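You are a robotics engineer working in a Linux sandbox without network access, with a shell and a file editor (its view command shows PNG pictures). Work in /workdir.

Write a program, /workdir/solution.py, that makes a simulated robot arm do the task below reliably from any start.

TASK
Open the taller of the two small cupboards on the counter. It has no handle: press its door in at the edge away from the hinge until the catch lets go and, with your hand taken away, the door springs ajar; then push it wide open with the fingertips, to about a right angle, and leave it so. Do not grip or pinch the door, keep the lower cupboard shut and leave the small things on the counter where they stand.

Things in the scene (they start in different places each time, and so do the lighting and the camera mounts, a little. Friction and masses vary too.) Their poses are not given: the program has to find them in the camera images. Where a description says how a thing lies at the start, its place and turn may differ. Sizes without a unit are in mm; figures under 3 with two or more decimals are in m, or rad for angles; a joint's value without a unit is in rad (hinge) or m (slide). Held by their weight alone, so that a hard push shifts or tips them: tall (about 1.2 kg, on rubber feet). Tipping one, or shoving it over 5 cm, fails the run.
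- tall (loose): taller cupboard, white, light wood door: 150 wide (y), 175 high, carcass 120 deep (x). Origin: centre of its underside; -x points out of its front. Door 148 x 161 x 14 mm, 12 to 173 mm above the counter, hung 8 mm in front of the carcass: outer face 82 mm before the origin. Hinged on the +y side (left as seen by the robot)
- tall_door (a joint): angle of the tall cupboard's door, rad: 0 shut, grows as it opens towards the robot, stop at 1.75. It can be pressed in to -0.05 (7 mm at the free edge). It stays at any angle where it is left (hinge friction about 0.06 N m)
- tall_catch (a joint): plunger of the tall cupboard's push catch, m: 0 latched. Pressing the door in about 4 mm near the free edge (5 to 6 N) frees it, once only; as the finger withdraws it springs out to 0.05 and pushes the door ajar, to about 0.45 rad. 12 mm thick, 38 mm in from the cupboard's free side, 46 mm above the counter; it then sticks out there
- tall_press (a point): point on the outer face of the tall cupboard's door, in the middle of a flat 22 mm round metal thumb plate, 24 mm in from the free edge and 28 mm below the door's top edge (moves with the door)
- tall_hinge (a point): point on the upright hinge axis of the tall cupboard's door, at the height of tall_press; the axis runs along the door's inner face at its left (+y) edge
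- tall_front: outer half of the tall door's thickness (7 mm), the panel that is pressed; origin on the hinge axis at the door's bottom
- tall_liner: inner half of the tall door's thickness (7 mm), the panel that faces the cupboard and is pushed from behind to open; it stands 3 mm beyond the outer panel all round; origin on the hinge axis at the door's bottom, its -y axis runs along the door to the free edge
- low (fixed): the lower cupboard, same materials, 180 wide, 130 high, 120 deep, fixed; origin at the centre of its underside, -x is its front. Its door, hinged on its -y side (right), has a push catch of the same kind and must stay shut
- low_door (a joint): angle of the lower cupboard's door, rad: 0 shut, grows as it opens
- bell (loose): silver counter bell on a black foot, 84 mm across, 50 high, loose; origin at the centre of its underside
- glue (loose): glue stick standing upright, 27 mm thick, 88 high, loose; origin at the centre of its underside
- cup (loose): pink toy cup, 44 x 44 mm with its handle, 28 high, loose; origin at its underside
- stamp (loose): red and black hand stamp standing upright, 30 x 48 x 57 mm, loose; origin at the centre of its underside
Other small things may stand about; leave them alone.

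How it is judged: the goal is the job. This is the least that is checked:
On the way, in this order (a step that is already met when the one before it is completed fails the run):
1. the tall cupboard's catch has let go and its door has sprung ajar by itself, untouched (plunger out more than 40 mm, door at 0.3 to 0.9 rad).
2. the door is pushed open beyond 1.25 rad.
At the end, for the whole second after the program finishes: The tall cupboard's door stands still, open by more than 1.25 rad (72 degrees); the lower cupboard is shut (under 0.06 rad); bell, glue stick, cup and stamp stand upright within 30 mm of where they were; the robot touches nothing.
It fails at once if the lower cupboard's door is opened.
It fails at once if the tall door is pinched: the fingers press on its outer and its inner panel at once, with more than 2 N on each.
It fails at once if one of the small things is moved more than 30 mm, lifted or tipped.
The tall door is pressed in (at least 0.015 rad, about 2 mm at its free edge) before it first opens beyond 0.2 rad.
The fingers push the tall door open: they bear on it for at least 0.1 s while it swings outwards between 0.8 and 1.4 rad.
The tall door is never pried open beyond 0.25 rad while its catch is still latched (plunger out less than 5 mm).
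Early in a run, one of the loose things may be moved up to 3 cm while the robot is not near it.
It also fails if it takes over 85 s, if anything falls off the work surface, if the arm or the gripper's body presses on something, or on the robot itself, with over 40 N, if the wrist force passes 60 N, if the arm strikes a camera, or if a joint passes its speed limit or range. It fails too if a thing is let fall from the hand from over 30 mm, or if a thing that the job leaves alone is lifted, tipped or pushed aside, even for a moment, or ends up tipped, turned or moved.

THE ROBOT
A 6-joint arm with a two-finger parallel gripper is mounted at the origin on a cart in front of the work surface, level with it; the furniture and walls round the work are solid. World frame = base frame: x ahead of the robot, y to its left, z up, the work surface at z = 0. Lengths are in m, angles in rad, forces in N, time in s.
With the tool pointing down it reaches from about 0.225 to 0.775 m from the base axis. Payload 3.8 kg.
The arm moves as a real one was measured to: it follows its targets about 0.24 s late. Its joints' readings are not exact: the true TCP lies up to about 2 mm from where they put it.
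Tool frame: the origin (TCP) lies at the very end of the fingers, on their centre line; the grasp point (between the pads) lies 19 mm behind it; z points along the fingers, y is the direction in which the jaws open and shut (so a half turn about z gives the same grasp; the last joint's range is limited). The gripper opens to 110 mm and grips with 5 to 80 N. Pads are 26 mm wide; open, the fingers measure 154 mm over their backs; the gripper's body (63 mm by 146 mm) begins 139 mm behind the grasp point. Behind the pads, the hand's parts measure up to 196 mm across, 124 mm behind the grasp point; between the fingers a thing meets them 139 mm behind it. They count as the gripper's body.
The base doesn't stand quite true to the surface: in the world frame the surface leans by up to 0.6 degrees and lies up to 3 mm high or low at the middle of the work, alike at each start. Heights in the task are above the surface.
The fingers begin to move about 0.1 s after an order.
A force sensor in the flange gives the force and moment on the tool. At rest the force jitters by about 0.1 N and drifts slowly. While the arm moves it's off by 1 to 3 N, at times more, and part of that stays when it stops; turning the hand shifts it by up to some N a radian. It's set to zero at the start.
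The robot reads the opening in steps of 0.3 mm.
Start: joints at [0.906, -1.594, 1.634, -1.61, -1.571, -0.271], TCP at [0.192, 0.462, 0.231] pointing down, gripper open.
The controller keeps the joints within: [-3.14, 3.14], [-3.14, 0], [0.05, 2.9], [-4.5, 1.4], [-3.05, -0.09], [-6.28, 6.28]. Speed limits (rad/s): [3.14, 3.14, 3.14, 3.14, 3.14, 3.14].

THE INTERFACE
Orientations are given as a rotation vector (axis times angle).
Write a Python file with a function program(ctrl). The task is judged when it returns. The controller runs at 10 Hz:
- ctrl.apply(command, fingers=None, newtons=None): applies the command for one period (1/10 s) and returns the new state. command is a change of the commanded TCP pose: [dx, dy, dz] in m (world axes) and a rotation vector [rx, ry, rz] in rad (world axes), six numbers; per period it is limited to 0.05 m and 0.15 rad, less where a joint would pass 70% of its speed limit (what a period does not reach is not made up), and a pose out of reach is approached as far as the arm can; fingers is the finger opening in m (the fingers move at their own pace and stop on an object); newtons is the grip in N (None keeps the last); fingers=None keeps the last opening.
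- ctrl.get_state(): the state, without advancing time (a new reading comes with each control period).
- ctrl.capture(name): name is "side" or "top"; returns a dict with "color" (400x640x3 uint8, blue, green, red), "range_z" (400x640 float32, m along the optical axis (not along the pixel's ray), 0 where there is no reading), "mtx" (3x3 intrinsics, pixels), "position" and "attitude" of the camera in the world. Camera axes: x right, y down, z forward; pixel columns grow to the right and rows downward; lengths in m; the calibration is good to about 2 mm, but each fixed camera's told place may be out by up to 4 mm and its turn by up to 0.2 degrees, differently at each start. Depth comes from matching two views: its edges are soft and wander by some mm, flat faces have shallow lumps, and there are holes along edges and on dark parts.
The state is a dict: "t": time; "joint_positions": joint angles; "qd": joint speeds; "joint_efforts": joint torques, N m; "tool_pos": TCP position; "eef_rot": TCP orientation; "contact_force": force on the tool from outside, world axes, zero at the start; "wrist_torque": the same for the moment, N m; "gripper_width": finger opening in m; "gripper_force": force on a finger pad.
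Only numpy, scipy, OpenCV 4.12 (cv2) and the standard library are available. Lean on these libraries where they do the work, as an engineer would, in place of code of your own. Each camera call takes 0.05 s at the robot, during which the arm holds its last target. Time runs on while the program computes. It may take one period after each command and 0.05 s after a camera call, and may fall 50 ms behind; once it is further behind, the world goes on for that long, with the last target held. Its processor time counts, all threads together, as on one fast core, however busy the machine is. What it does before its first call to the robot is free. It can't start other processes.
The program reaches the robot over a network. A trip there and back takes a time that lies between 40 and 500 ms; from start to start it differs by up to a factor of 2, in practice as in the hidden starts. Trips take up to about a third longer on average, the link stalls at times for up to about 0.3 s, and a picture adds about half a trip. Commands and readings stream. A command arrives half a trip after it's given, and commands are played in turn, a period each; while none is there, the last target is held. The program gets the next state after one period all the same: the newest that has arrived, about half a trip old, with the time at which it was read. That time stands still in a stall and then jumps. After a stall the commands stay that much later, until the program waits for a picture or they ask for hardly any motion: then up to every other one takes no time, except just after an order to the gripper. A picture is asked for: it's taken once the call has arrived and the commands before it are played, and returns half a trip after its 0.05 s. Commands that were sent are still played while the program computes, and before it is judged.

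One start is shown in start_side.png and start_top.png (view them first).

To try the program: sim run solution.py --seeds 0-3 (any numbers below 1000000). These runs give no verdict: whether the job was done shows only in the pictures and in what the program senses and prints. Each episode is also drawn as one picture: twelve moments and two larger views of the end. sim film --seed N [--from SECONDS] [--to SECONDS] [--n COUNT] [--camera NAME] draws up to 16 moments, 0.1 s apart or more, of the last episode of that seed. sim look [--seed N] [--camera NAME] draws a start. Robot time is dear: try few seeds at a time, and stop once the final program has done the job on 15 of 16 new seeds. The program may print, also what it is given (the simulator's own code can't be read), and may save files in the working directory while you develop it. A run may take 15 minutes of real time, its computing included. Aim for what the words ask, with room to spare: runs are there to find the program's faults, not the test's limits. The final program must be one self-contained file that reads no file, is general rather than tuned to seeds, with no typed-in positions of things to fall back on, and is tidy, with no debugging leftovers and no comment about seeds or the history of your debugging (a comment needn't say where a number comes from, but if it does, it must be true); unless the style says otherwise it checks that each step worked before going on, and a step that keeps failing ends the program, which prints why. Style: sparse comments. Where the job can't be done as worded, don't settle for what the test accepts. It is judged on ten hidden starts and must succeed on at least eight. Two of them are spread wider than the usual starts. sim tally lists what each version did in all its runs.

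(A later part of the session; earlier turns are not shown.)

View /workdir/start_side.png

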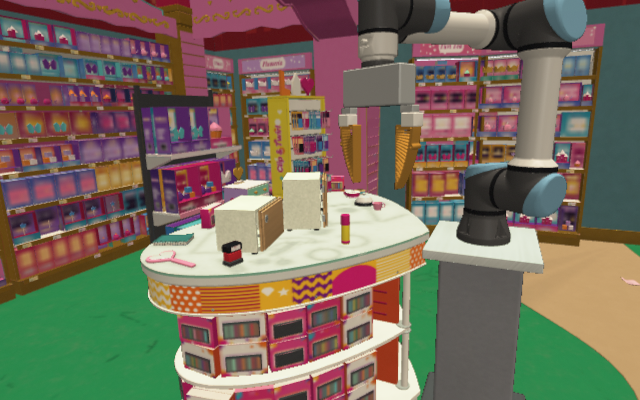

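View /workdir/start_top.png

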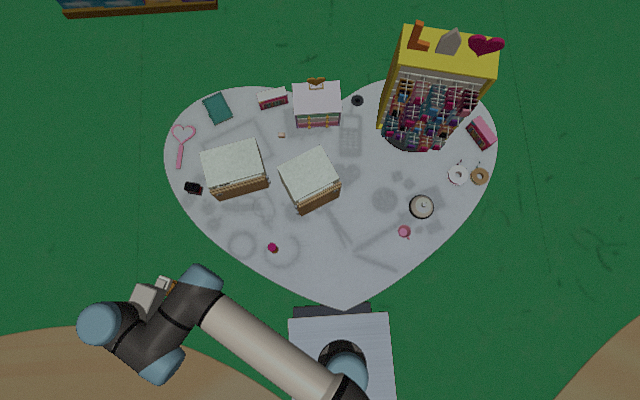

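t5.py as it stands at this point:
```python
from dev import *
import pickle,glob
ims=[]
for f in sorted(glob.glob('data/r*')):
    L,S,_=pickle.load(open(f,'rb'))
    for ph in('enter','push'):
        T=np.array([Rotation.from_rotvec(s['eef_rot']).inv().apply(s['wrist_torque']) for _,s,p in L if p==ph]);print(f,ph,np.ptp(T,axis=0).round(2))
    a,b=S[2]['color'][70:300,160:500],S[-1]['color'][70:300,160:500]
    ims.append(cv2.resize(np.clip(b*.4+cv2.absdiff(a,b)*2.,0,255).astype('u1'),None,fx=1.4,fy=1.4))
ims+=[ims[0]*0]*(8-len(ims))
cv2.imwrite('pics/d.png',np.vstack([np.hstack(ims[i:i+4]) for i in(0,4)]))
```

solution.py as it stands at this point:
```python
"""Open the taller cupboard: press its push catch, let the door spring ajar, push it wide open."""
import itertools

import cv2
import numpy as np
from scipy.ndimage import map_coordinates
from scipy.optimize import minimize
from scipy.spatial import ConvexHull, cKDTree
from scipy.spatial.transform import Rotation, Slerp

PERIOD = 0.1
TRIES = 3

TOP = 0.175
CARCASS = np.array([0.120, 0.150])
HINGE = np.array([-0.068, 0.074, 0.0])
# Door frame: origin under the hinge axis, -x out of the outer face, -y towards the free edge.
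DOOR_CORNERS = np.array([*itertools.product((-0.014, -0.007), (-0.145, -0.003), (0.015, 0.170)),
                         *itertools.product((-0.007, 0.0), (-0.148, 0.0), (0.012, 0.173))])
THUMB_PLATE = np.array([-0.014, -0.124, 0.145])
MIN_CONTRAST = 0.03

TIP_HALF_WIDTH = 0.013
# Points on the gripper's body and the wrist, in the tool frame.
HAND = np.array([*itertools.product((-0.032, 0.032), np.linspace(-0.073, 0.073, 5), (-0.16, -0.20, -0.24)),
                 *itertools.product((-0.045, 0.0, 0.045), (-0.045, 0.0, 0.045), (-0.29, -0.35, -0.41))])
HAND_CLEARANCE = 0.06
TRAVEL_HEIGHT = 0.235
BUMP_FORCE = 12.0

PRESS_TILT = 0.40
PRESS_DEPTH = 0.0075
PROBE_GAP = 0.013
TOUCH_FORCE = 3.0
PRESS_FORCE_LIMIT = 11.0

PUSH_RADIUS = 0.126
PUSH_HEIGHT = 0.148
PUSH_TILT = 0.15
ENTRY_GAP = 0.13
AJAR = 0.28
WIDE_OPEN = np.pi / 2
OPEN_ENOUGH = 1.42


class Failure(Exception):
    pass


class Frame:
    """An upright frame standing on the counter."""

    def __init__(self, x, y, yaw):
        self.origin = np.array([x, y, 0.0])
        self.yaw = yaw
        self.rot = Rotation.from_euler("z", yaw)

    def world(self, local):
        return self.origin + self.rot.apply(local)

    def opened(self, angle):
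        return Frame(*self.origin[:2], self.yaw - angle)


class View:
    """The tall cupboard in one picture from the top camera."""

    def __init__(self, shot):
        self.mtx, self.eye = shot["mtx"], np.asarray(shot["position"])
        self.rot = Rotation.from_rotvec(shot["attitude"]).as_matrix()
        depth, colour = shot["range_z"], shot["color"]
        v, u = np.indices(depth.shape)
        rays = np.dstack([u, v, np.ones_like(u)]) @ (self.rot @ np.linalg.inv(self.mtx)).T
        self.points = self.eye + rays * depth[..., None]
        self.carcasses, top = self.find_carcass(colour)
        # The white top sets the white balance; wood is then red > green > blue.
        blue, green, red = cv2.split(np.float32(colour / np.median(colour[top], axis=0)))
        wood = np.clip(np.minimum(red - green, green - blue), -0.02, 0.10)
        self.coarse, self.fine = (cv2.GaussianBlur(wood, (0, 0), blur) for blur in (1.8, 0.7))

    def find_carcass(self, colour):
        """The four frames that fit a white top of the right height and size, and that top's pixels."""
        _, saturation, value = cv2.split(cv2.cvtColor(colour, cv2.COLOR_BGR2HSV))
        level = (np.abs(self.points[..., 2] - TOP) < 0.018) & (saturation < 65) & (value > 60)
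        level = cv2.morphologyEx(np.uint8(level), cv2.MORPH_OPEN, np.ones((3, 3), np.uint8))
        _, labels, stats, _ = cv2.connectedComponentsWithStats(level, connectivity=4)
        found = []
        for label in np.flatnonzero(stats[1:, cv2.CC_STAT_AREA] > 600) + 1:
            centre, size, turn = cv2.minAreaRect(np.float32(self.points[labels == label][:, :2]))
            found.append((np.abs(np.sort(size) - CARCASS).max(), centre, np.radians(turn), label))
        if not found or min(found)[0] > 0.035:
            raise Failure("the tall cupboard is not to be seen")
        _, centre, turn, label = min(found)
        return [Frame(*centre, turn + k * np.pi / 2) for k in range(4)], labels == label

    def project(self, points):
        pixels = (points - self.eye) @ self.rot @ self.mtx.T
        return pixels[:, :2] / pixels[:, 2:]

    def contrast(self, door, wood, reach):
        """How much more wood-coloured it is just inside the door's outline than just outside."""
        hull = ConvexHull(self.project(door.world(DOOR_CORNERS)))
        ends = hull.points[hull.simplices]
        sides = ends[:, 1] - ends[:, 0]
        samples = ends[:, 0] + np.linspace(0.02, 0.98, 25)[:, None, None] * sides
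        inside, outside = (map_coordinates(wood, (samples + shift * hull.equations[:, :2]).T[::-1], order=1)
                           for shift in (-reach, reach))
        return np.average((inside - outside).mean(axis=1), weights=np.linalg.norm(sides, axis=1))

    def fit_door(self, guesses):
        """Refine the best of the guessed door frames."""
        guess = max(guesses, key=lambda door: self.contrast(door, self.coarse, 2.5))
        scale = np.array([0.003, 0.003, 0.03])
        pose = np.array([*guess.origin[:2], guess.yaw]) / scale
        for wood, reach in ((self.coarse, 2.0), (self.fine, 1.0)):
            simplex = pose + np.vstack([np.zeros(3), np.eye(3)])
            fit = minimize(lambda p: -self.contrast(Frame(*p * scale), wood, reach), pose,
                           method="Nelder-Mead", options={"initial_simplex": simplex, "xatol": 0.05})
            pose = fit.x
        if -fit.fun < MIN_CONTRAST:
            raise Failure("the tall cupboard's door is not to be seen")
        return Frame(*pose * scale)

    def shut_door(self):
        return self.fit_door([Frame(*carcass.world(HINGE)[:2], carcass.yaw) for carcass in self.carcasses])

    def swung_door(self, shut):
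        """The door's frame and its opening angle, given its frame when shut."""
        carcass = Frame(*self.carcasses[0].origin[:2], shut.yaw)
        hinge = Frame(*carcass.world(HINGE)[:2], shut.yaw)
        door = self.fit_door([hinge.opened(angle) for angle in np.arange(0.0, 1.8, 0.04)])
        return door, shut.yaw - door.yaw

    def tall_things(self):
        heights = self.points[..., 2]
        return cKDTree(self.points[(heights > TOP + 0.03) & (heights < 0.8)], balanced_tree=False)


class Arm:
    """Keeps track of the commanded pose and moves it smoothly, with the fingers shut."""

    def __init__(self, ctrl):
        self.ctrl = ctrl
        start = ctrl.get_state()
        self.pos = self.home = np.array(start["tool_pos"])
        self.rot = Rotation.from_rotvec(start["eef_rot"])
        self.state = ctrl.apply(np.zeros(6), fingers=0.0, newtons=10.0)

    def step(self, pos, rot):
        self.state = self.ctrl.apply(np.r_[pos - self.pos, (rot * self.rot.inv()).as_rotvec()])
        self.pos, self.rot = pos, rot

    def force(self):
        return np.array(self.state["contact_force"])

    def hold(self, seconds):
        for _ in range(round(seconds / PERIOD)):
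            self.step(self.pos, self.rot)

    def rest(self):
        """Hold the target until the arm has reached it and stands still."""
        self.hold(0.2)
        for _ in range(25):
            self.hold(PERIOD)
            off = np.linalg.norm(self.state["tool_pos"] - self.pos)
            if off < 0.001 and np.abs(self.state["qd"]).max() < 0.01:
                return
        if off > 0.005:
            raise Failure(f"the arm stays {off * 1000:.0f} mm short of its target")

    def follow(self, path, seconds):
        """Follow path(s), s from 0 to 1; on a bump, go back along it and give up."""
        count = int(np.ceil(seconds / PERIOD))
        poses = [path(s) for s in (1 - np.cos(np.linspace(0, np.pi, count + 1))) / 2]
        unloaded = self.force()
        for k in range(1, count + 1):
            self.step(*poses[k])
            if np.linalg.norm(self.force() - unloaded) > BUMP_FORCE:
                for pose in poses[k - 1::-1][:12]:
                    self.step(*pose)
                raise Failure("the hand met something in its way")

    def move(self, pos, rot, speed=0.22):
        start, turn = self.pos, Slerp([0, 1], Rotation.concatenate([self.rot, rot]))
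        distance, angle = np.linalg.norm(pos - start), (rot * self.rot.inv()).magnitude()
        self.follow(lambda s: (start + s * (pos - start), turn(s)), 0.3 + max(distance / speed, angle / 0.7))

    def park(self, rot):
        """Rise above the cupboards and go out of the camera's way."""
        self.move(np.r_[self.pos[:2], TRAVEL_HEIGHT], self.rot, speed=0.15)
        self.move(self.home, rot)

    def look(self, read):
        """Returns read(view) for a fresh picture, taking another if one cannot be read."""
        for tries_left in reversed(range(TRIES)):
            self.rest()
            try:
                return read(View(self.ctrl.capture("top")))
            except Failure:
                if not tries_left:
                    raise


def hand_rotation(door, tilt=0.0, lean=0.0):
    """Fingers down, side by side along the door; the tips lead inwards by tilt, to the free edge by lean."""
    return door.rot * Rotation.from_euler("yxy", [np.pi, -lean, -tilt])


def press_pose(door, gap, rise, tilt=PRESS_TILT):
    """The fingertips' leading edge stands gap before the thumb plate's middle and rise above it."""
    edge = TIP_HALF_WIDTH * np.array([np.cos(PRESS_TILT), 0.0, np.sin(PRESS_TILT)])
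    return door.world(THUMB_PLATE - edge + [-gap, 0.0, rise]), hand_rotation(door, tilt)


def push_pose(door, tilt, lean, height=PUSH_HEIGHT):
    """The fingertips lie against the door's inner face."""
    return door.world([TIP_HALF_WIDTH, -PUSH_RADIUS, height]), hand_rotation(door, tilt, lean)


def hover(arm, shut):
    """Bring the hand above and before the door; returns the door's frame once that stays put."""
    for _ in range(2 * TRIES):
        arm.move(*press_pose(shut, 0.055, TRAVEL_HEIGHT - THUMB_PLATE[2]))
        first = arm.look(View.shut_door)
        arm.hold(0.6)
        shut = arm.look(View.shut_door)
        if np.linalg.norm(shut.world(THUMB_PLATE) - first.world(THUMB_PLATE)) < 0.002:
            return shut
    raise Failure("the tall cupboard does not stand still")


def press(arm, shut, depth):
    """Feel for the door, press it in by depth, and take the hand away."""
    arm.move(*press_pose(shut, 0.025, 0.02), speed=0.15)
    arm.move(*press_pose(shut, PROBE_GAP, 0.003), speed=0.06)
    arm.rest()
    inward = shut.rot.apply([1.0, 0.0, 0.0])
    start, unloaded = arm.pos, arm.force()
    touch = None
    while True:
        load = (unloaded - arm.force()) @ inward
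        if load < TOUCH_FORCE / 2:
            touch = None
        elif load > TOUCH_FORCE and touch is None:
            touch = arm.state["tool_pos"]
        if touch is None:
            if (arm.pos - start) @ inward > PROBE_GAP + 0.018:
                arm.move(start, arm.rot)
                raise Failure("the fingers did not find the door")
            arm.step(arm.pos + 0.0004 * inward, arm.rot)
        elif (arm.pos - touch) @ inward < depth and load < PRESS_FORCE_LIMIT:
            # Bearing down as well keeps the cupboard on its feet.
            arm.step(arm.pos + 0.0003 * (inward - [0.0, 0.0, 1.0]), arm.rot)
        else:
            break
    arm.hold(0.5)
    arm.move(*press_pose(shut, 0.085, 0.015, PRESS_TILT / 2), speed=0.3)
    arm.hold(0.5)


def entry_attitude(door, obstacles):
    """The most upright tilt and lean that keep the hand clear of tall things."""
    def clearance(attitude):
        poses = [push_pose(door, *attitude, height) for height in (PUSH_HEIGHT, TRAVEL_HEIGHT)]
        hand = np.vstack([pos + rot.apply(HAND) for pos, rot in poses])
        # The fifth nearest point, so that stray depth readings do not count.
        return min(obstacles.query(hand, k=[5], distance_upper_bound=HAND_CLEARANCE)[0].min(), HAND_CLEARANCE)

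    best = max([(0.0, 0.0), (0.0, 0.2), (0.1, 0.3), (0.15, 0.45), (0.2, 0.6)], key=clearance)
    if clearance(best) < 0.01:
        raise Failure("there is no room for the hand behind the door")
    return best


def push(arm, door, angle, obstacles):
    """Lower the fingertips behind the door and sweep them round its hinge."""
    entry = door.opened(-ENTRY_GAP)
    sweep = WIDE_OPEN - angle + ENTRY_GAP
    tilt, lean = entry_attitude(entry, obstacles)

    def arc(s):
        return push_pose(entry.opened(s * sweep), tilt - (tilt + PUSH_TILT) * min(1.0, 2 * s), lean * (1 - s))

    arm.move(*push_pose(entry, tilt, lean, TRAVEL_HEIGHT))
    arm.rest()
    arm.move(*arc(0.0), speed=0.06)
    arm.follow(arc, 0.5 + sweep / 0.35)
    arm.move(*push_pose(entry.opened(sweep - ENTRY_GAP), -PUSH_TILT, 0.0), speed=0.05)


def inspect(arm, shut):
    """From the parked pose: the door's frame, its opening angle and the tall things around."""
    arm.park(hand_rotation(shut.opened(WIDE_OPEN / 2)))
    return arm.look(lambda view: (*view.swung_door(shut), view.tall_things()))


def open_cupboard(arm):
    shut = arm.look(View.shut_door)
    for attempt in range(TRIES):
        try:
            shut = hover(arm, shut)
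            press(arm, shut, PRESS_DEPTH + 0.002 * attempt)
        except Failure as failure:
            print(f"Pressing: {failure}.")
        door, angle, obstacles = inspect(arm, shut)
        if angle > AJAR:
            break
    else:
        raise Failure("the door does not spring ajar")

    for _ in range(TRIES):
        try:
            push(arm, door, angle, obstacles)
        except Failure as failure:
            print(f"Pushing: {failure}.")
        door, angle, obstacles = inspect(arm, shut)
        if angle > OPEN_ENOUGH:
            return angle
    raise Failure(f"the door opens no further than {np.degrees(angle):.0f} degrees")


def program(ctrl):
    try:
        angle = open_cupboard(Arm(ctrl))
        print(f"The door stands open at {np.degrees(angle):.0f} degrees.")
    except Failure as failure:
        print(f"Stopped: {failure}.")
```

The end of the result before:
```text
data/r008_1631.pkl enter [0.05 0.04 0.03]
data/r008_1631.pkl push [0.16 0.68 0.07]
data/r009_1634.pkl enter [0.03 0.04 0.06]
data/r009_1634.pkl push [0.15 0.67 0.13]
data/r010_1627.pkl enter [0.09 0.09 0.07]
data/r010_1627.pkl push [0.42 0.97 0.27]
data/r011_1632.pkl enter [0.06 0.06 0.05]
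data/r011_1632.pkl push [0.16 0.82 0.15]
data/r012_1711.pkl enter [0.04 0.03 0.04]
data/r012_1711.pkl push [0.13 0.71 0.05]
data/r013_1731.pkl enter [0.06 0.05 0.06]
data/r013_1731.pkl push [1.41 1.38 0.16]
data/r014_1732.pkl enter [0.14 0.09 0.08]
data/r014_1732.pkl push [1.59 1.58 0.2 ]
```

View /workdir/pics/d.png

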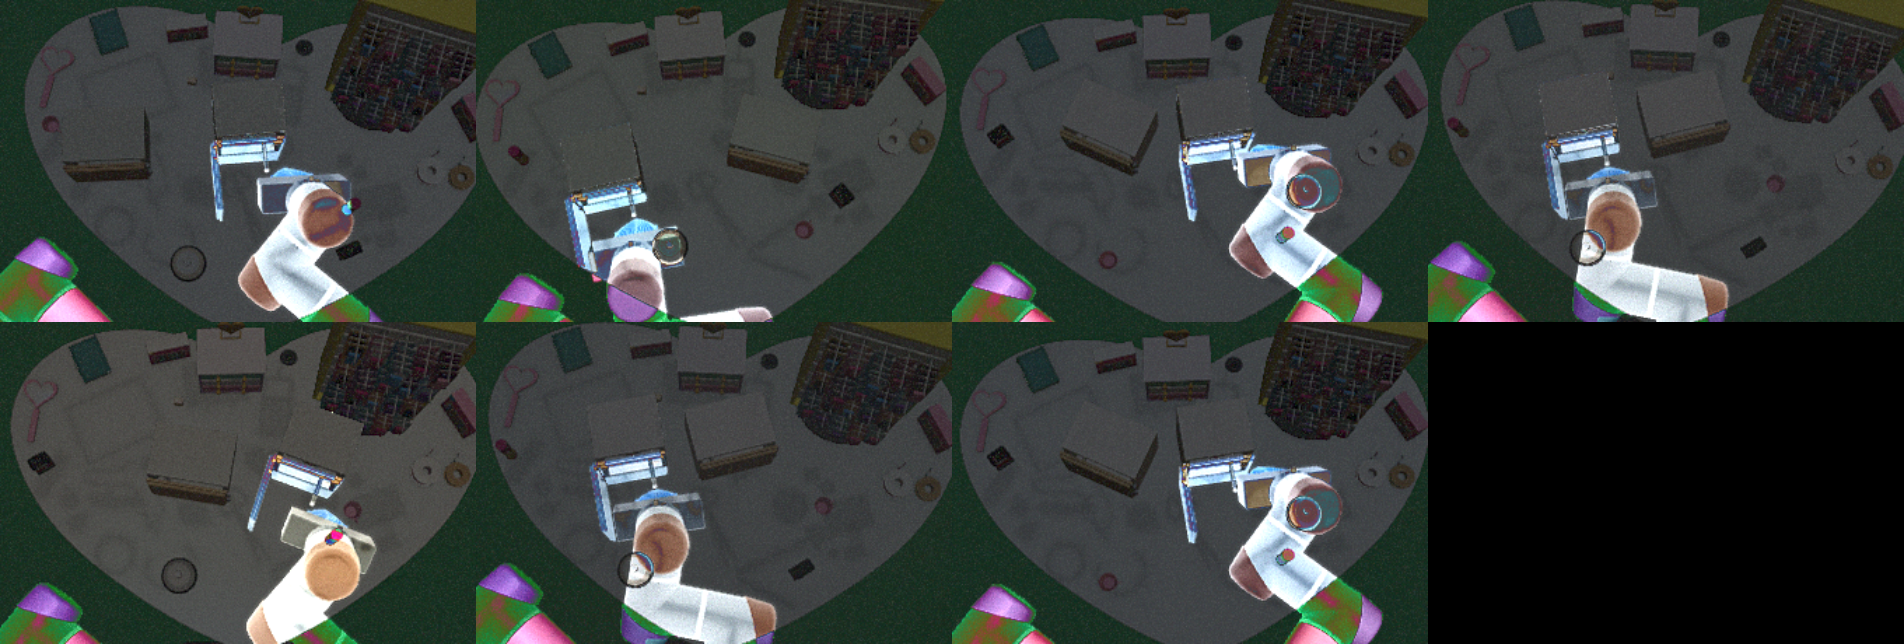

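```bash
cd /workdir; python3 - <<'E'
s=open('dev.py').read()
s=s.replace("CORNER_STROKE = np.array([0.0040, 0.0, -0.0080])","CORNER_STROKE = np.array([0.0044, 0.0, -0.0083])").replace("[-0.026, -0.124, 0.151]","[-0.029, -0.124, 0.151]")
s=s.replace("either takes the door in by about 8 mm.","either advances about 8 mm on the door.")
s=s.replace('''        return self.fit_door([Frame(*carcass.world(HINGE)[:2], carcass.yaw) for carcass in self.carcasses])
''','''        # Part of the top may be hidden, so the search reaches beyond where the top puts the door.
        shifts = (-0.012, 0.0, 0.012)
        return self.fit_door([Frame(*carcass.world(HINGE + [dx, dy, 0.0])[:2], carcass.yaw + turn)
                              for carcass in self.carcasses
                              for dx, dy, turn in itertools.product(shifts, shifts, (-0.15, 0.0, 0.15))])
''')
s=s.replace('''        hinge = Frame(*carcass.world(HINGE)[:2], shut.yaw)
        door = self.fit_door([hinge.opened(angle) for angle in np.arange(0.0, 1.8, 0.04)])
''','''        hinges = shut, Frame(*carcass.world(HINGE)[:2], shut.yaw)
        door = self.fit_door([hinge.opened(angle) for hinge in hinges for angle in np.arange(0.0, 1.8, 0.04)])
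''')
s=s.replace("min(found)[0] > 0.035","min(found)[0] > 0.045")
open('dev.py','w').write(s)
E
grep -v '#DBG' dev.py > solution.py
cat > t6.py <<'E'
from solution import *
import pickle,glob,time
rng=np.random.default_rng(0);bad=0;n=0
for f in sorted(glob.glob('data/g*')):
    c=pickle.load(open(f,'rb'))['top'][0];v=View(c);t=time.process_time();D=v.shut_door();t=time.process_time()-t
    loc=D.rot.inv().apply(v.points.reshape(-1,3)-D.origin).reshape(400,640,3)-[.068,-.074,0]
    for k in range(12):
        a=rng.uniform(-1.2,.3);c2=dict(c);z=c['range_z'].copy()
        z[loc[...,0]*np.cos(a)+loc[...,1]*np.sin(a)>.06*np.cos(a)+.075*abs(np.sin(a))-rng.uniform(.02,.04)]=0;c2['range_z']=z
        c2['color']=np.uint8(np.clip(c['color']*rng.uniform(.6,1.3)*rng.uniform(.93,1.07,3),0,255));n+=1
        try: e=np.linalg.norm(View(c2).shut_door().world(THUMB_PLATE)-D.world(THUMB_PLATE))
        except Failure as x: e=9;print(x)
        if e>.002: bad+=1;print(f,a,e)
print(bad,n,t)
E
python3 t6.py; cat solution.py
```

```text
0 96 0.02522454899999982
"""Open the taller cupboard: press its push catch, let the door spring ajar, push it wide open."""
import itertools
from functools import partial

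import cv2
import numpy as np
from scipy.ndimage import map_coordinates
from scipy.optimize import minimize
from scipy.spatial import ConvexHull, cKDTree
from scipy.spatial.transform import Rotation, Slerp

PERIOD = 0.1
TRIES = 3

TOP = 0.175
CARCASS = np.array([0.120, 0.150])
HINGE = np.array([-0.068, 0.074, 0.0])
# Door frame: origin under the hinge axis, -x out of the outer face, -y towards the free edge.
DOOR_CORNERS = np.array([*itertools.product((-0.014, -0.007), (-0.145, -0.003), (0.015, 0.170)),
                         *itertools.product((-0.007, 0.0), (-0.148, 0.0), (0.012, 0.173))])
THUMB_PLATE = np.array([-0.014, -0.124, 0.145])
MIN_CONTRAST = 0.03

TIP_HALF_WIDTH = 0.013
# Points on the gripper's body and the wrist, in the tool frame.
HAND = np.array([*itertools.product((-0.032, 0.032), np.linspace(-0.073, 0.073, 5), (-0.16, -0.20, -0.24)),
                 *itertools.product((-0.045, 0.0, 0.045), (-0.045, 0.0, 0.045), (-0.29, -0.35, -0.41))])
HAND_CLEARANCE = 0.06
TRAVEL_HEIGHT = 0.235
BUMP_FORCE = 18.0

PROBE_GAP = 0.013
PROBE_REACH = 0.018
PROBE_SPEED = 0.004
TOUCH_MOMENT = 0.35
PRESS_SPEED = 0.0027
PRESS_MOMENT_LIMIT = 2.6
PRESS_TILT = 0.40
# The hand's travel during a press, in the door frame; either advances about 8 mm on the door.
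PLATE_STROKE = np.array([0.0085, 0.0025, -0.0130])
CORNER_STROKE = np.array([0.0044, 0.0, -0.0083])
# Where the TCP is when the back of a finger meets the door's top edge.
CORNER_TCP = np.array([-0.029, -0.124, 0.151])
HOVER_GAP = 0.055
CLEAR_GAP = 0.085

PUSH_RADIUS = 0.126
PUSH_HEIGHT = 0.148
PUSH_TILT = 0.15
ENTRY_GAP = 0.13
AJAR = 0.28
WIDE_OPEN = np.pi / 2
OPEN_ENOUGH = 1.42


class Failure(Exception):
    pass


class Frame:
    """An upright frame standing on the counter."""

    def __init__(self, x, y, yaw):
        self.origin = np.array([x, y, 0.0])
        self.yaw = yaw
        self.rot = Rotation.from_euler("z", yaw)

    def world(self, local):
        return self.origin + self.rot.apply(local)

    def opened(self, angle):
        return Frame(*self.origin[:2], self.yaw - angle)


class View:
    """The tall cupboard in one picture from the top camera."""

    def __init__(self, shot):
        self.mtx, self.eye = shot["mtx"], np.asarray(shot["position"])
        self.rot = Rotation.from_rotvec(shot["attitude"]).as_matrix()
        depth, colour = shot["range_z"], shot["color"]
        v, u = np.indices(depth.shape)
        rays = np.dstack([u, v, np.ones_like(u)]) @ (self.rot @ np.linalg.inv(self.mtx)).T
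        self.points = self.eye + rays * depth[..., None]
        self.carcasses, top = self.find_carcass(colour)
        # The white top sets the white balance; wood is then red > green > blue.
        blue, green, red = cv2.split(np.float32(colour / np.median(colour[top], axis=0)))
        wood = np.clip(np.minimum(red - green, green - blue), -0.02, 0.10)
        self.coarse, self.fine = (cv2.GaussianBlur(wood, (0, 0), blur) for blur in (1.8, 0.7))

    def find_carcass(self, colour):
        """The four frames that fit a white top of the right height and size, and that top's pixels."""
        _, saturation, value = cv2.split(cv2.cvtColor(colour, cv2.COLOR_BGR2HSV))
        level = (np.abs(self.points[..., 2] - TOP) < 0.018) & (saturation < 65) & (value > 60)
        level = cv2.morphologyEx(np.uint8(level), cv2.MORPH_OPEN, np.ones((3, 3), np.uint8))
        _, labels, stats, _ = cv2.connectedComponentsWithStats(level, connectivity=4)
        found = []
        for label in np.flatnonzero(stats[1:, cv2.CC_STAT_AREA] > 600) + 1:
            centre, size, turn = cv2.minAreaRect(np.float32(self.points[labels == label][:, :2]))
            found.append((np.abs(np.sort(size) - CARCASS).max(), centre, np.radians(turn), label))
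        if not found or min(found)[0] > 0.045:
            raise Failure("the tall cupboard is not to be seen")
        _, centre, turn, label = min(found)
        return [Frame(*centre, turn + k * np.pi / 2) for k in range(4)], labels == label

    def project(self, points):
        pixels = (points - self.eye) @ self.rot @ self.mtx.T
        return pixels[:, :2] / pixels[:, 2:]

    def contrast(self, door, wood, reach):
        """How much more wood-coloured it is just inside the door's outline than just outside."""
        hull = ConvexHull(self.project(door.world(DOOR_CORNERS)))
        ends = hull.points[hull.simplices]
        sides = ends[:, 1] - ends[:, 0]
        samples = ends[:, 0] + np.linspace(0.02, 0.98, 25)[:, None, None] * sides
        inside, outside = (map_coordinates(wood, (samples + shift * hull.equations[:, :2]).T[::-1], order=1)
                           for shift in (-reach, reach))
        return np.average((inside - outside).mean(axis=1), weights=np.linalg.norm(sides, axis=1))

    def fit_door(self, guesses):
        """Refine the best of the guessed door frames."""
        guess = max(guesses, key=lambda door: self.contrast(door, self.coarse, 2.5))
        scale = np.array([0.003, 0.003, 0.03])
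        pose = np.array([*guess.origin[:2], guess.yaw]) / scale
        for wood, reach in ((self.coarse, 2.0), (self.fine, 1.0)):
            simplex = pose + np.vstack([np.zeros(3), np.eye(3)])
            fit = minimize(lambda p: -self.contrast(Frame(*p * scale), wood, reach), pose,
                           method="Nelder-Mead", options={"initial_simplex": simplex, "xatol": 0.05})
            pose = fit.x
        if -fit.fun < MIN_CONTRAST:
            raise Failure("the tall cupboard's door is not to be seen")
        return Frame(*pose * scale)

    def shut_door(self):
        # Part of the top may be hidden, so the search reaches beyond where the top puts the door.
        shifts = (-0.012, 0.0, 0.012)
        return self.fit_door([Frame(*carcass.world(HINGE + [dx, dy, 0.0])[:2], carcass.yaw + turn)
                              for carcass in self.carcasses
                              for dx, dy, turn in itertools.product(shifts, shifts, (-0.15, 0.0, 0.15))])

    def swung_door(self, shut):
        """The door's frame and its opening angle, given its frame when shut."""
        carcass = Frame(*self.carcasses[0].origin[:2], shut.yaw)
        hinges = shut, Frame(*carcass.world(HINGE)[:2], shut.yaw)
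        door = self.fit_door([hinge.opened(angle) for hinge in hinges for angle in np.arange(0.0, 1.8, 0.04)])
        return door, shut.yaw - door.yaw

    def tall_things(self):
        heights = self.points[..., 2]
        return cKDTree(self.points[(heights > TOP + 0.03) & (heights < 0.8)], balanced_tree=False)


class Arm:
    """Keeps track of the commanded pose and moves it smoothly, with the fingers shut."""

    def __init__(self, ctrl):
        self.ctrl = ctrl
        start = ctrl.get_state()
        self.pos = self.home = np.array(start["tool_pos"])
        self.rot = Rotation.from_rotvec(start["eef_rot"])
        self.state = ctrl.apply(np.zeros(6), fingers=0.0, newtons=40.0)

    def step(self, pos, rot):
        self.state = self.ctrl.apply(np.r_[pos - self.pos, (rot * self.rot.inv()).as_rotvec()])
        self.pos, self.rot = pos, rot

    def force(self):
        return np.array(self.state["contact_force"])

    def hold(self, seconds):
        for _ in range(round(seconds / PERIOD)):
            self.step(self.pos, self.rot)

    def rest(self):
        """Hold the target until the arm has reached it and stands still."""
        self.hold(0.2)
        for _ in range(25):
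            self.hold(PERIOD)
            off = np.linalg.norm(self.state["tool_pos"] - self.pos)
            if off < 0.001 and np.abs(self.state["qd"]).max() < 0.01:
                return
        if off > 0.005:
            raise Failure(f"the arm stays {off * 1000:.0f} mm short of its target")

    def follow(self, path, seconds, guarded=True):
        """Follow path(s), s from 0 to 1; on a bump, go back along it and give up."""
        count = int(np.ceil(seconds / PERIOD))
        poses = [path(s) for s in (1 - np.cos(np.linspace(0, np.pi, count + 1))) / 2]
        unloaded = self.force()
        for k in range(1, count + 1):
            self.step(*poses[k])
            if guarded and np.linalg.norm(self.force() - unloaded) > BUMP_FORCE:
                for pose in poses[k - 1::-1][:12]:
                    self.step(*pose)
                raise Failure("the hand met something in its way")

    def move(self, pos, rot, speed=0.22, guarded=True):
        start, turn = self.pos, Slerp([0, 1], Rotation.concatenate([self.rot, rot]))
        distance, angle = np.linalg.norm(pos - start), (rot * self.rot.inv()).magnitude()
        seconds = 0.3 + max(distance / speed, angle / 0.7)
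        self.follow(lambda s: (start + s * (pos - start), turn(s)), seconds, guarded)

    def park(self, rot):
        """Rise above the cupboards and go out of the camera's way."""
        self.move(np.r_[self.pos[:2], TRAVEL_HEIGHT], self.rot, speed=0.15)
        self.move(self.home, rot)

    def look(self, read):
        """Returns read(view) for a fresh picture, taking another if one cannot be read."""
        for tries_left in reversed(range(TRIES)):
            self.rest()
            try:
                return read(View(self.ctrl.capture("top")))
            except Failure:
                if not tries_left:
                    raise


def hand_rotation(door, tilt=0.0, lean=0.0):
    """Fingers down, side by side along the door; the tips lead inwards by tilt, to the free edge by lean."""
    return door.rot * Rotation.from_euler("yxy", [np.pi, -lean, -tilt])


def plate_pose(door, gap, rise):
    """The fingertips' leading edge stands gap before the upper half of the thumb plate, raised by rise."""
    # Further back the hand stands more upright, to keep the wrist away from the robot's base.
    tilt = np.interp(gap, (HOVER_GAP, CLEAR_GAP), (PRESS_TILT, PRESS_TILT / 2))
    edge = TIP_HALF_WIDTH * np.array([np.cos(tilt), 0.0, np.sin(tilt)])
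    return door.world(THUMB_PLATE - edge + [-gap, 0.0, 0.005 + rise]), hand_rotation(door, tilt)


def corner_pose(door, gap, rise, lean):
    """The sloping back of a fingertip stands gap before the door's top edge, raised by rise."""
    rot = hand_rotation(door, lean=lean) * Rotation.from_euler("z", np.pi / 2)
    return door.world(CORNER_TCP + [-gap, 0.0, rise]), rot


def push_pose(door, tilt, lean, height=PUSH_HEIGHT):
    """The fingertips lie against the door's inner face."""
    return door.world([TIP_HALF_WIDTH, -PUSH_RADIUS, height]), hand_rotation(door, tilt, lean)


def hover(arm, shut):
    """Bring the hand above and before the door; returns the door's frame once that stays put."""
    for _ in range(2 * TRIES):
        arm.move(*plate_pose(shut, HOVER_GAP, TRAVEL_HEIGHT - THUMB_PLATE[2]))
        first = arm.look(View.shut_door)
        arm.hold(0.6)
        shut = arm.look(View.shut_door)
        if np.linalg.norm(shut.world(THUMB_PLATE) - first.world(THUMB_PLATE)) < 0.002:
            return shut
    raise Failure("the tall cupboard does not stand still")


def roomiest(options, poses_of, obstacles):
    """The first option whose poses keep the hand well clear of tall things, or else the best."""
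    def clearance(option):
        hand = np.vstack([pos + rot.apply(HAND) for pos, rot in poses_of(option)])
        # The fifth nearest point, so that stray depth readings do not count.
        distances, _ = obstacles.query(hand, k=[5], distance_upper_bound=HAND_CLEARANCE)
        return min(distances.min(), HAND_CLEARANCE)

    best = max(options, key=clearance)
    if clearance(best) < 0.01:
        raise Failure("there is no room for the hand")
    return best


def press(arm, shut, pose, stroke):
    """Creep up to the door along pose(shut, gap, rise), press it in, and take the hand away."""
    arm.move(*pose(shut, 0.028, 0.02), speed=0.15)
    arm.move(*pose(shut, PROBE_GAP, 0.0), speed=0.06)
    arm.rest()
    inward, along, _ = shut.rot.apply(np.eye(3))
    start, unloaded = arm.pos, np.array(arm.state["wrist_torque"])

    def load():
        # In motion the wrist's moment is far steadier than its force.
        return (arm.state["wrist_torque"] - unloaded) @ along

    while load() < TOUCH_MOMENT:
        if (arm.pos - start) @ inward > PROBE_GAP + PROBE_REACH:
            arm.move(start, arm.rot)
            raise Failure("the fingers did not find the door")
        arm.step(arm.pos + PROBE_SPEED * PERIOD * inward, arm.rot)
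    touch = start + (arm.state["tool_pos"] - start) @ inward * inward

    # The stroke slants down, so that friction holds the cupboard on its feet from the start.
    for share in np.linspace(-0.25, 1.0, round(0.010 / PRESS_SPEED / PERIOD)):
        arm.step(touch + share * shut.rot.apply(stroke), arm.rot)
        if load() > PRESS_MOMENT_LIMIT:
            break
    else:
        arm.hold(0.4)
    arm.move(*pose(shut, CLEAR_GAP, 0.01), speed=0.3, guarded=False)
    arm.hold(0.5)


def press_corner(arm, shut, obstacles):
    """For a cupboard that skids: a finger's slope on the door's top edge bears down more than it pushes."""
    lean = roomiest((0.0, 0.25, 0.5), lambda lean: [corner_pose(shut, -0.005, 0.0, lean)], obstacles)
    press(arm, shut, partial(corner_pose, lean=lean), CORNER_STROKE)


def push(arm, door, angle, obstacles):
    """Lower the fingertips behind the door and sweep them round its hinge."""
    entry = door.opened(-ENTRY_GAP)
    sweep = WIDE_OPEN - angle + ENTRY_GAP
    tilt, lean = roomiest(
        ((0.0, 0.0), (0.0, 0.2), (0.1, 0.3), (0.15, 0.45), (0.2, 0.6)),
        lambda attitude: [push_pose(entry, *attitude, height) for height in (PUSH_HEIGHT, TRAVEL_HEIGHT)],
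        obstacles)

    def arc(s):
        return push_pose(entry.opened(s * sweep), tilt - (tilt + PUSH_TILT) * min(1.0, 2 * s), lean * (1 - s))

    arm.move(*push_pose(entry, tilt, lean, TRAVEL_HEIGHT))
    arm.rest()
    arm.move(*arc(0.0), speed=0.06)
    arm.follow(arc, 0.5 + sweep / 0.35)
    arm.move(*push_pose(entry.opened(sweep - ENTRY_GAP), -PUSH_TILT, 0.0), speed=0.05)


def inspect(arm, shut):
    """From the parked pose: the door's frame, its opening angle and the tall things around."""
    arm.park(hand_rotation(shut.opened(WIDE_OPEN / 2)))
    return arm.look(lambda view: (*view.swung_door(shut), view.tall_things()))


def open_cupboard(arm):
    shut, obstacles = arm.look(lambda view: (view.shut_door(), view.tall_things()))
    for attempt in range(TRIES):
        try:
            shut = hover(arm, shut)
            if attempt == 0:
                press(arm, shut, plate_pose, PLATE_STROKE)
            else:
                press_corner(arm, shut, obstacles)
        except Failure as failure:
            print(f"Pressing: {failure}.")
        door, angle, obstacles = inspect(arm, shut)
        if angle > AJAR:
            break
    else:
        raise Failure("the door does not spring ajar")

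    for _ in range(TRIES):
        try:
            push(arm, door, angle, obstacles)
        except Failure as failure:
            print(f"Pushing: {failure}.")
        door, angle, obstacles = inspect(arm, shut)
        if angle > OPEN_ENOUGH:
            return angle
    raise Failure(f"the door opens no further than {np.degrees(angle):.0f} degrees")


def program(ctrl):
    try:
        angle = open_cupboard(Arm(ctrl))
        print(f"The door stands open at {np.degrees(angle):.0f} degrees.")
    except Failure as failure:
        print(f"Stopped: {failure}.")
```

```bash
cd /workdir; python3 - <<'E'
s=open('dev.py').read()
s=s.replace('''        if angle > AJAR:
            break
''','''        print(f"After press {attempt + 1} the door stands at {np.degrees(angle):.0f} degrees.")
        if angle > AJAR:
            break
''')
s=s.replace("PRESS_SPEED = 0.0027","PRESS_SECONDS = 3.7").replace("round(0.010 / PRESS_SPEED / PERIOD)","round(PRESS_SECONDS / PERIOD)")
open('dev.py','w').write(s)
E
grep -v '#DBG' dev.py > solution.py; sim run solution.py --seeds 100-107
```

```text
seed 100: ran (40.29 s)
  peaks (forces smoothed over 0.04 s; joint_speed as a share of its limit): {'wrist_N': 6.72, 'joint_speed': 0.32}
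  printed:
    After press 1 the door stands at 24 degrees.
    The door stands open at 85 degrees.
seed 101: ran (39.9 s)
  peaks (forces smoothed over 0.04 s; joint_speed as a share of its limit): {'wrist_N': 9.92, 'joint_speed': 0.46}
  printed:
    After press 1 the door stands at 25 degrees.
    The door stands open at 89 degrees.
seed 102: ran (35.8 s)
  peaks (forces smoothed over 0.04 s; joint_speed as a share of its limit): {'wrist_N': 6.67, 'joint_speed': 0.43}
  printed:
    After press 1 the door stands at 24 degrees.
    The door stands open at 90 degrees.
seed 103: ran (39.63 s)
  peaks (forces smoothed over 0.04 s; joint_speed as a share of its limit): {'wrist_N': 7.45, 'joint_speed': 0.4}
  printed:
    After press 1 the door stands at 24 degrees.
    The door stands open at 93 degrees.
seed 104: ran (39.83 s)
  peaks (forces smoothed over 0.04 s; joint_speed as a share of its limit): {'wrist_N': 8.78, 'joint_speed': 0.37}
  printed:
    After press 1 the door stands at 24 degrees.
    The door stands open at 88 degrees.
seed 105: ran (37.68 s)
  peaks (forces smoothed over 0.04 s; joint_speed as a share of its limit): {'wrist_N': 10.22, 'joint_speed': 0.32}
  printed:
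    After press 1 the door stands at 24 degrees.
    The door stands open at 91 degrees.
seed 106: ran (39.11 s)
  peaks (forces smoothed over 0.04 s; joint_speed as a share of its limit): {'wrist_N': 10.49, 'joint_speed': 0.37}
  printed:
    After press 1 the door stands at 25 degrees.
    The door stands open at 87 degrees.
seed 107: ran (41.06 s)
  peaks (forces smoothed over 0.04 s; joint_speed as a share of its limit): {'wrist_N': 10.37, 'joint_speed': 0.41}
  printed:
    After press 1 the door stands at 25 degrees.
    The door stands open at 87 degrees.
seed 100 drawn, picture: /workdir/pics/film_34_100.png
seed 101 drawn, picture: /workdir/pics/film_34_101.png
seed 102 drawn, picture: /workdir/pics/film_34_102.png
seed 103 drawn, picture: /workdir/pics/film_34_103.png
seed 104 drawn, picture: /workdir/pics/film_34_104.png
seed 105 drawn, picture: /workdir/pics/film_34_105.png
seed 106 drawn, picture: /workdir/pics/film_34_106.png
seed 107 drawn, picture: /workdir/pics/film_34_107.png
8 run
```

```bash
cd /workdir; sim run solution.py --seeds 108-115 | grep -v drawn; sim tally | tail -8
for s in $(seq 100 115); do sim film --seed $s --from 0 --to 60 --n 2 --camera top; done | tail -2; python3 -c "
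import cv2,glob;print(cv2.imread(sorted(glob.glob('pics/part_*_115.png'))[0]).shape)"; sim look --seed 100 --camera top
```

```text
seed 108: ran (36.43 s)
  peaks (forces smoothed over 0.04 s; joint_speed as a share of its limit): {'wrist_N': 9.19, 'joint_speed': 0.39}
  printed:
    After press 1 the door stands at 24 degrees.
    The door stands open at 87 degrees.
seed 109: ran (41.53 s)
  peaks (forces smoothed over 0.04 s; joint_speed as a share of its limit): {'wrist_N': 7.16, 'joint_speed': 0.45}
  printed:
    After press 1 the door stands at 25 degrees.
    The door stands open at 86 degrees.
seed 110: ran (42.52 s)
  peaks (forces smoothed over 0.04 s; joint_speed as a share of its limit): {'wrist_N': 11.22, 'joint_speed': 0.42}
  printed:
    After press 1 the door stands at 25 degrees.
    The door stands open at 89 degrees.
seed 111: ran (36.88 s)
  peaks (forces smoothed over 0.04 s; joint_speed as a share of its limit): {'wrist_N': 7.27, 'joint_speed': 0.4}
  printed:
    After press 1 the door stands at 24 degrees.
    The door stands open at 87 degrees.
seed 112: ran (36.53 s)
  peaks (forces smoothed over 0.04 s; joint_speed as a share of its limit): {'wrist_N': 8.8, 'joint_speed': 0.34}
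  printed:
    After press 1 the door stands at 24 degrees.
    The door stands open at 91 degrees.
seed 113: ran (39.08 s)
  peaks (forces smoothed over 0.04 s; joint_speed as a share of its limit): {'wrist_N': 9.83, 'joint_speed': 0.43}
  printed:
    After press 1 the door stands at 24 degrees.
    The door stands open at 90 degrees.
seed 114: ran (42.53 s)
  peaks (forces smoothed over 0.04 s; joint_speed as a share of its limit): {'wrist_N': 8.41, 'joint_speed': 0.41}
  printed:
    After press 1 the door stands at 25 degrees.
    The door stands open at 88 degrees.
seed 115: ran (63.12 s)
  peaks (forces smoothed over 0.04 s; joint_speed as a share of its limit): {'wrist_N': 11.93, 'joint_speed': 0.5}
  printed:
    After press 1 the door stands at -1 degrees.
    After press 2 the door stands at 25 degrees.
    The door stands open at 89 degrees.
8 run
version 4, dev.py: 4 runs, on seeds 4-7; peak wrist force 9 N, highest fall 0 mm, largest shift of a thing to be left alone 0 mm
version 5, dev.py: 2 runs, on seeds 5-6; peak wrist force 7 N, highest fall 0 mm, largest shift of a thing to be left alone 0 mm
version 6, exp.py: 1 runs, on seeds 6; peak wrist force 4 N, highest fall 0 mm, largest shift of a thing to be left alone 0 mm
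version 7, exp.py: 1 runs, on seeds 6; peak wrist force 16 N, highest fall 0 mm, largest shift of a thing to be left alone 0 mm
version 8, dev.py: 4 runs, on seeds 5-6,8-9; peak wrist force 11 N, highest fall 0 mm, largest shift of a thing to be left alone 0 mm
version 9, exp.py: 1 runs, on seeds 3; peak wrist force 9 N, highest fall 0 mm, largest shift of a thing to be left alone 0 mm
version 10, exp2.py: 2 runs, on seeds 5-6; peak wrist force 14 N, highest fall 0 mm, largest shift of a thing to be left alone 0 mm
version 11, solution.py as it stands: 16 runs, on seeds 100-115; peak wrist force 12 N, highest fall 0 mm, largest shift of a thing to be left alone 7 mm
picture: /workdir/pics/part_19_114.png
picture: /workdir/pics/part_20_115.png
(450, 1200, 3)
picture: /workdir/pics/look_1.png
```

```bash
cd /workdir; python3 - <<'E'
import cv2,glob,numpy as np
ims=[]
for s in range(100,116):
    I=cv2.imread(sorted(glob.glob('pics/part_*_%d.png'%s))[-1]);a,b=I[70:350,130:520,:],I[70:350,730:1120]
    im=cv2.resize(np.clip(b*.45+cv2.absdiff(a,b)*2.,0,255).astype('u1'),None,fx=1.25,fy=1.25);cv2.putText(im,str(s),(5,20),0,.7,(255,255,255),2);ims.append(im)
cv2.imwrite('pics/d.png',np.vstack([np.hstack(ims[i:i+4]) for i in range(0,16,4)]))
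E
```

View /workdir/pics/d.png

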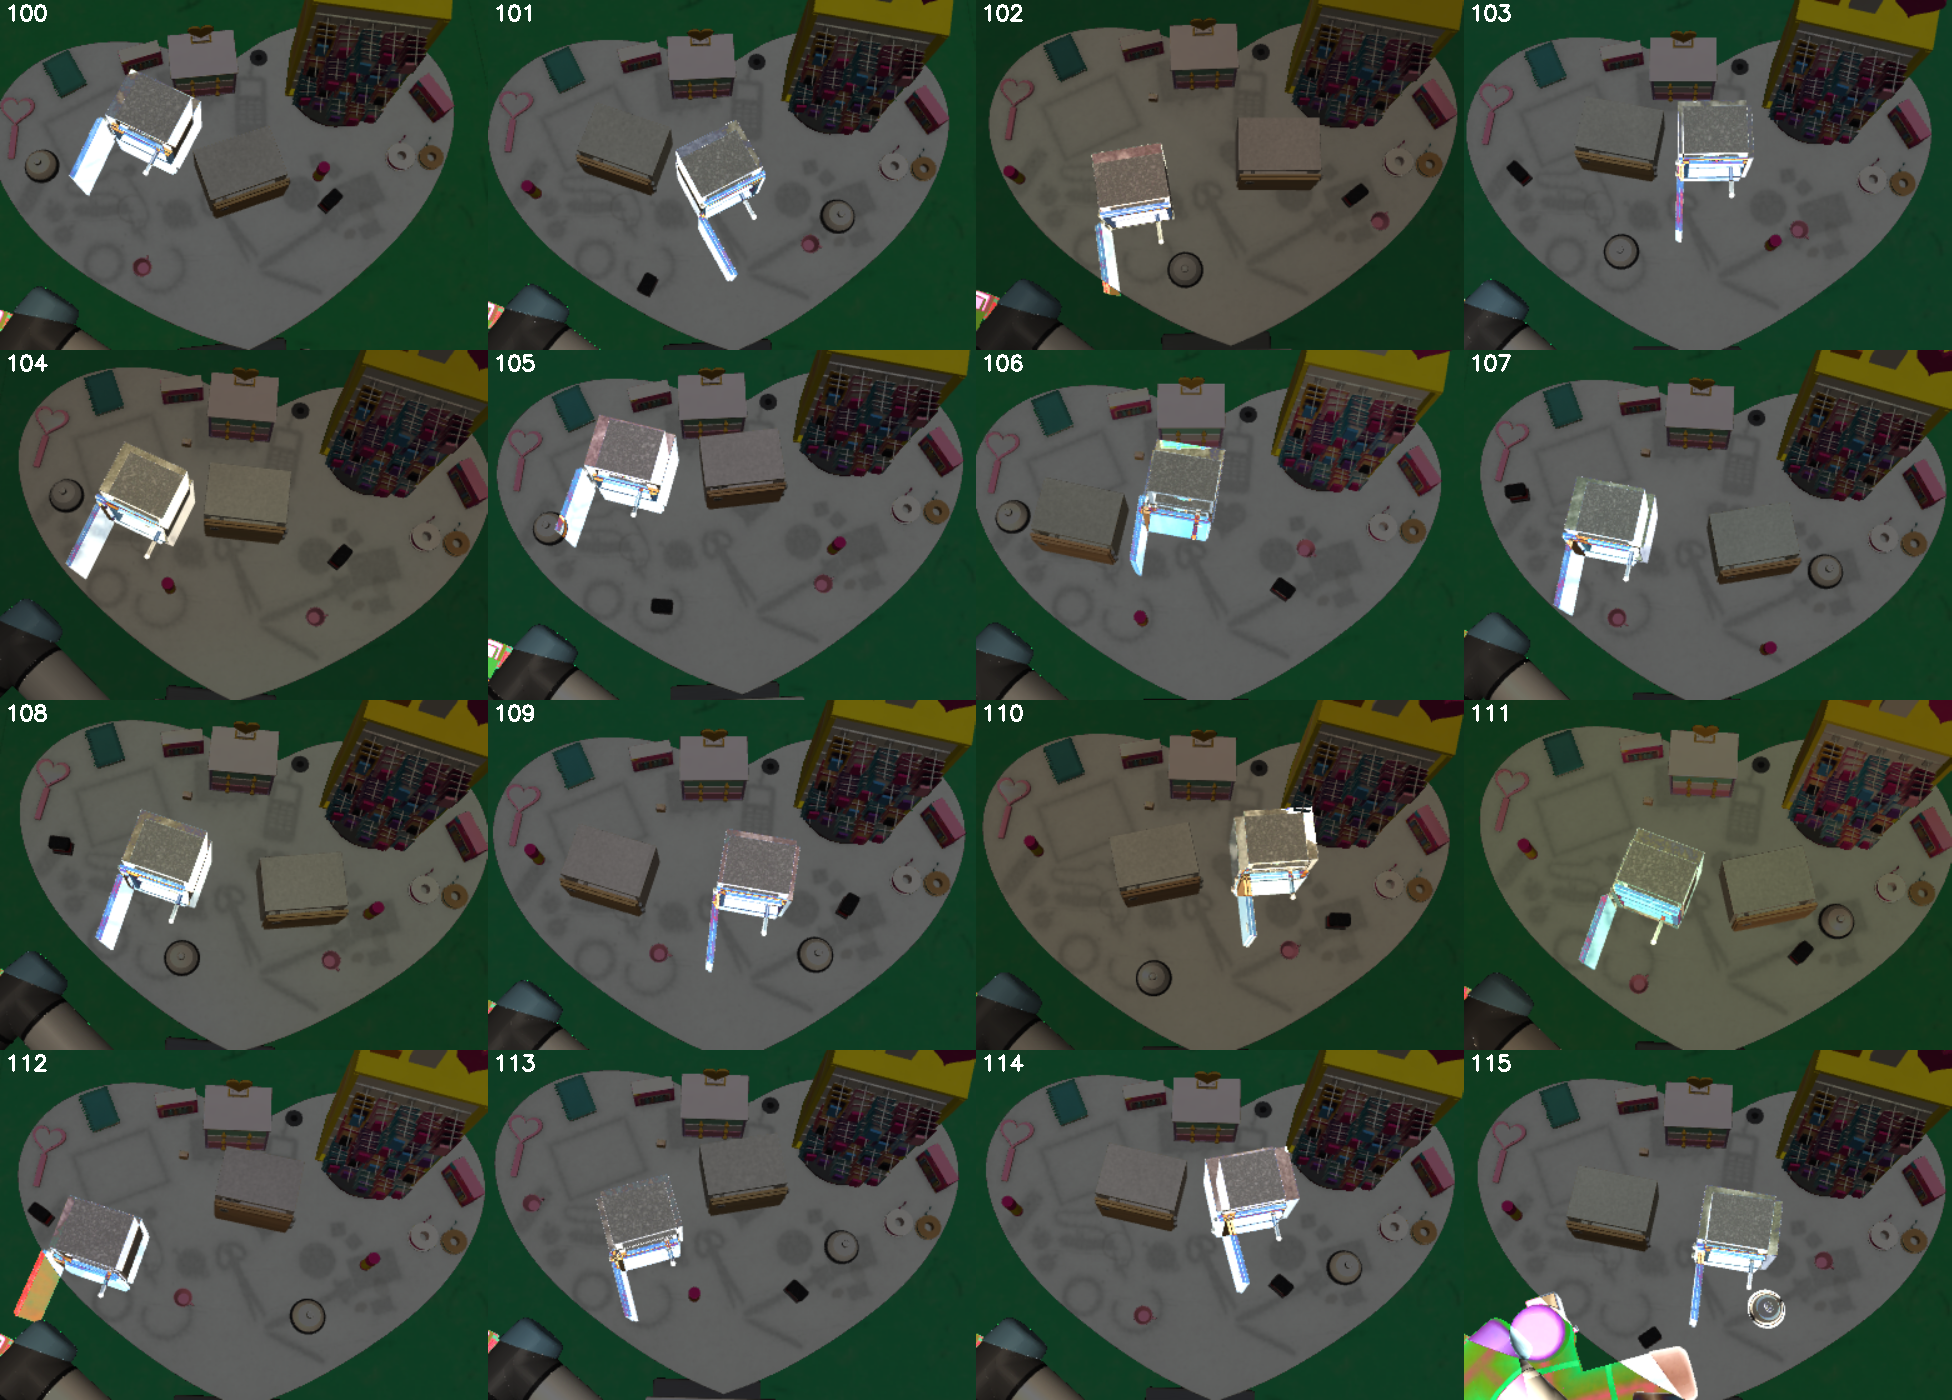

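```bash
cd /workdir; for t in "0 5" "22 45" "53 63"; do set -- $t; sim film --seed 115 --from $1 --to $2 --n 2 --camera top; done; python3 - <<'E'
import cv2,glob,numpy as np,os
fs=sorted(glob.glob('pics/part_*_115.png'),key=os.path.getmtime)[-3:]
ims=[]
for f in fs:
    I=cv2.imread(f);ims.append(np.vstack([cv2.resize(I[165:315,o+280:o+410],None,fx=4,fy=4,interpolation=cv2.INTER_CUBIC) for o in(0,600)]))
cv2.imwrite('pics/d.png',np.hstack(ims))
E
sim film --seed 115 --from 52 --to 57 --n 12 --camera side
```

View /workdir/pics/d.png

```text
picture: /workdir/pics/part_21_115.png
picture: /workdir/pics/part_22_115.png
picture: /workdir/pics/part_23_115.png
picture: /workdir/pics/part_24_115.png
```

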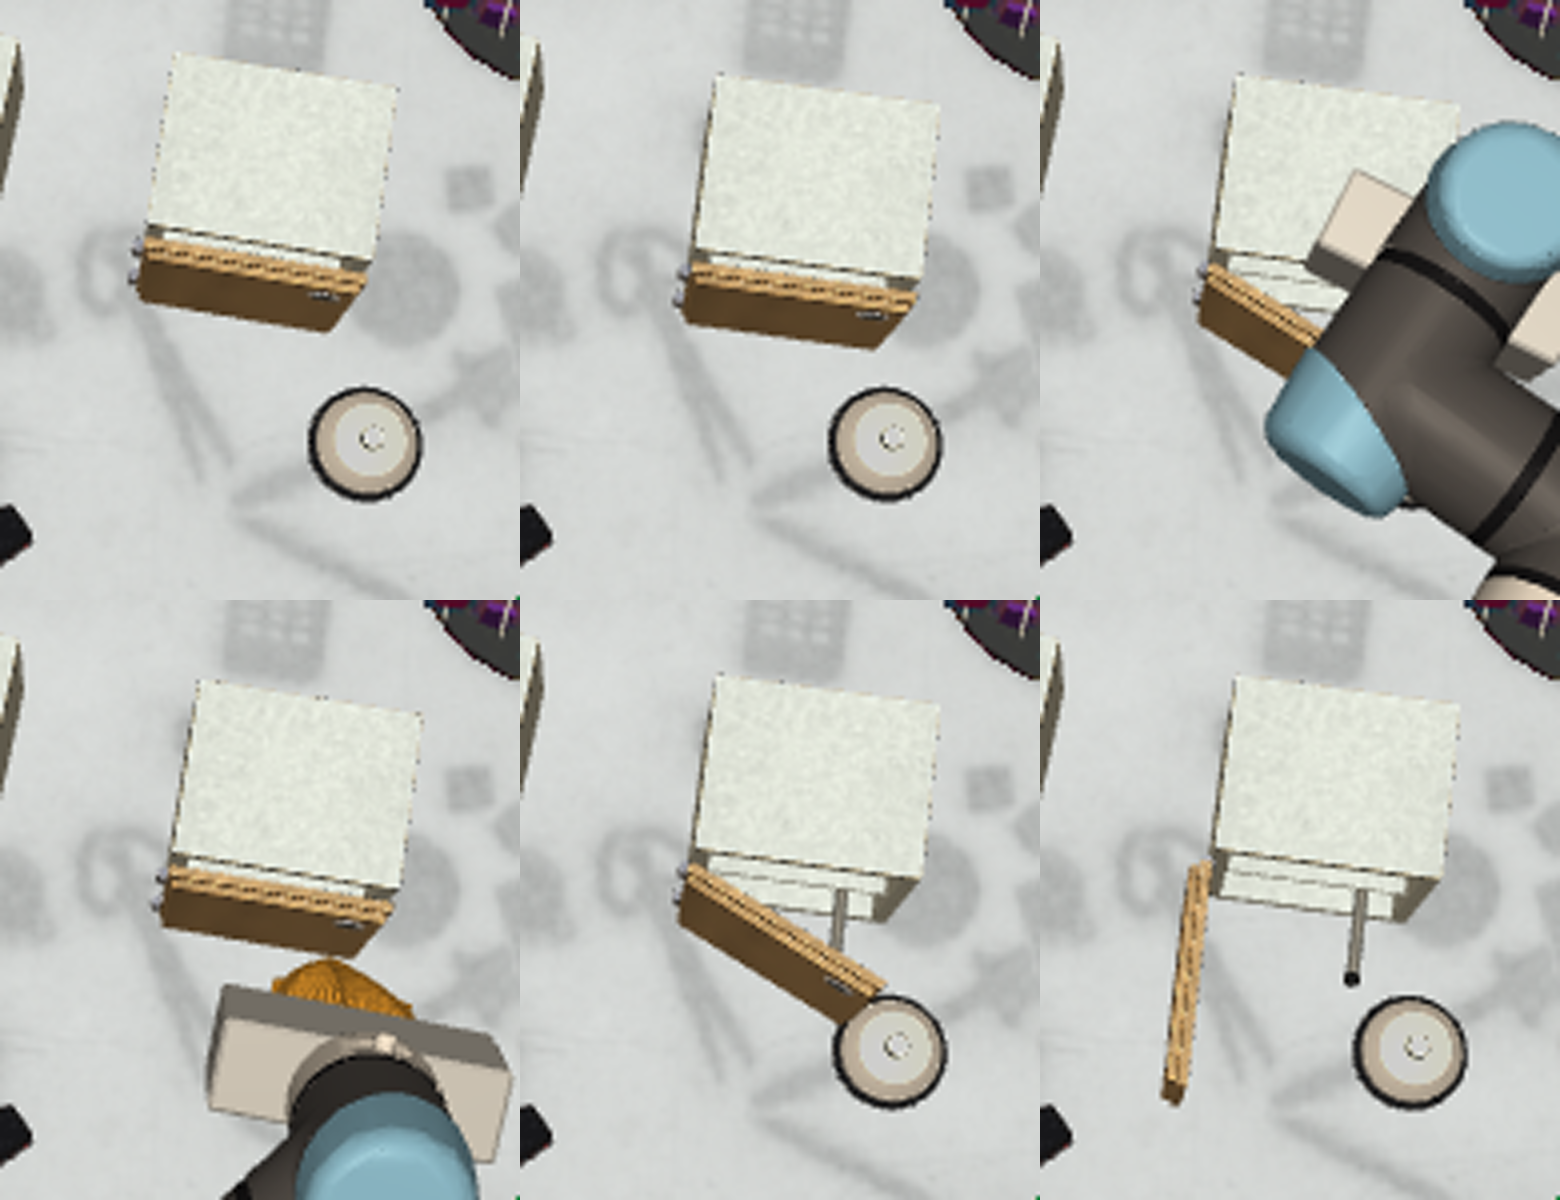

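```bash
cd /workdir; rm -rf data __pycache__ dev.py exp*.py t[1-6].py v2.py viz.py per.py m.py kin.py grab.py; grep -nciE 'dbg|seed|pickle' solution.py; sim tally | tail -1; ls
```

```text
0
version 11, solution.py as it stands: 16 runs, on seeds 100-115; peak wrist force 12 N, highest fall 0 mm, largest shift of a thing to be left alone 7 mm
pics
solution.py
start_side.png
start_top.png
```

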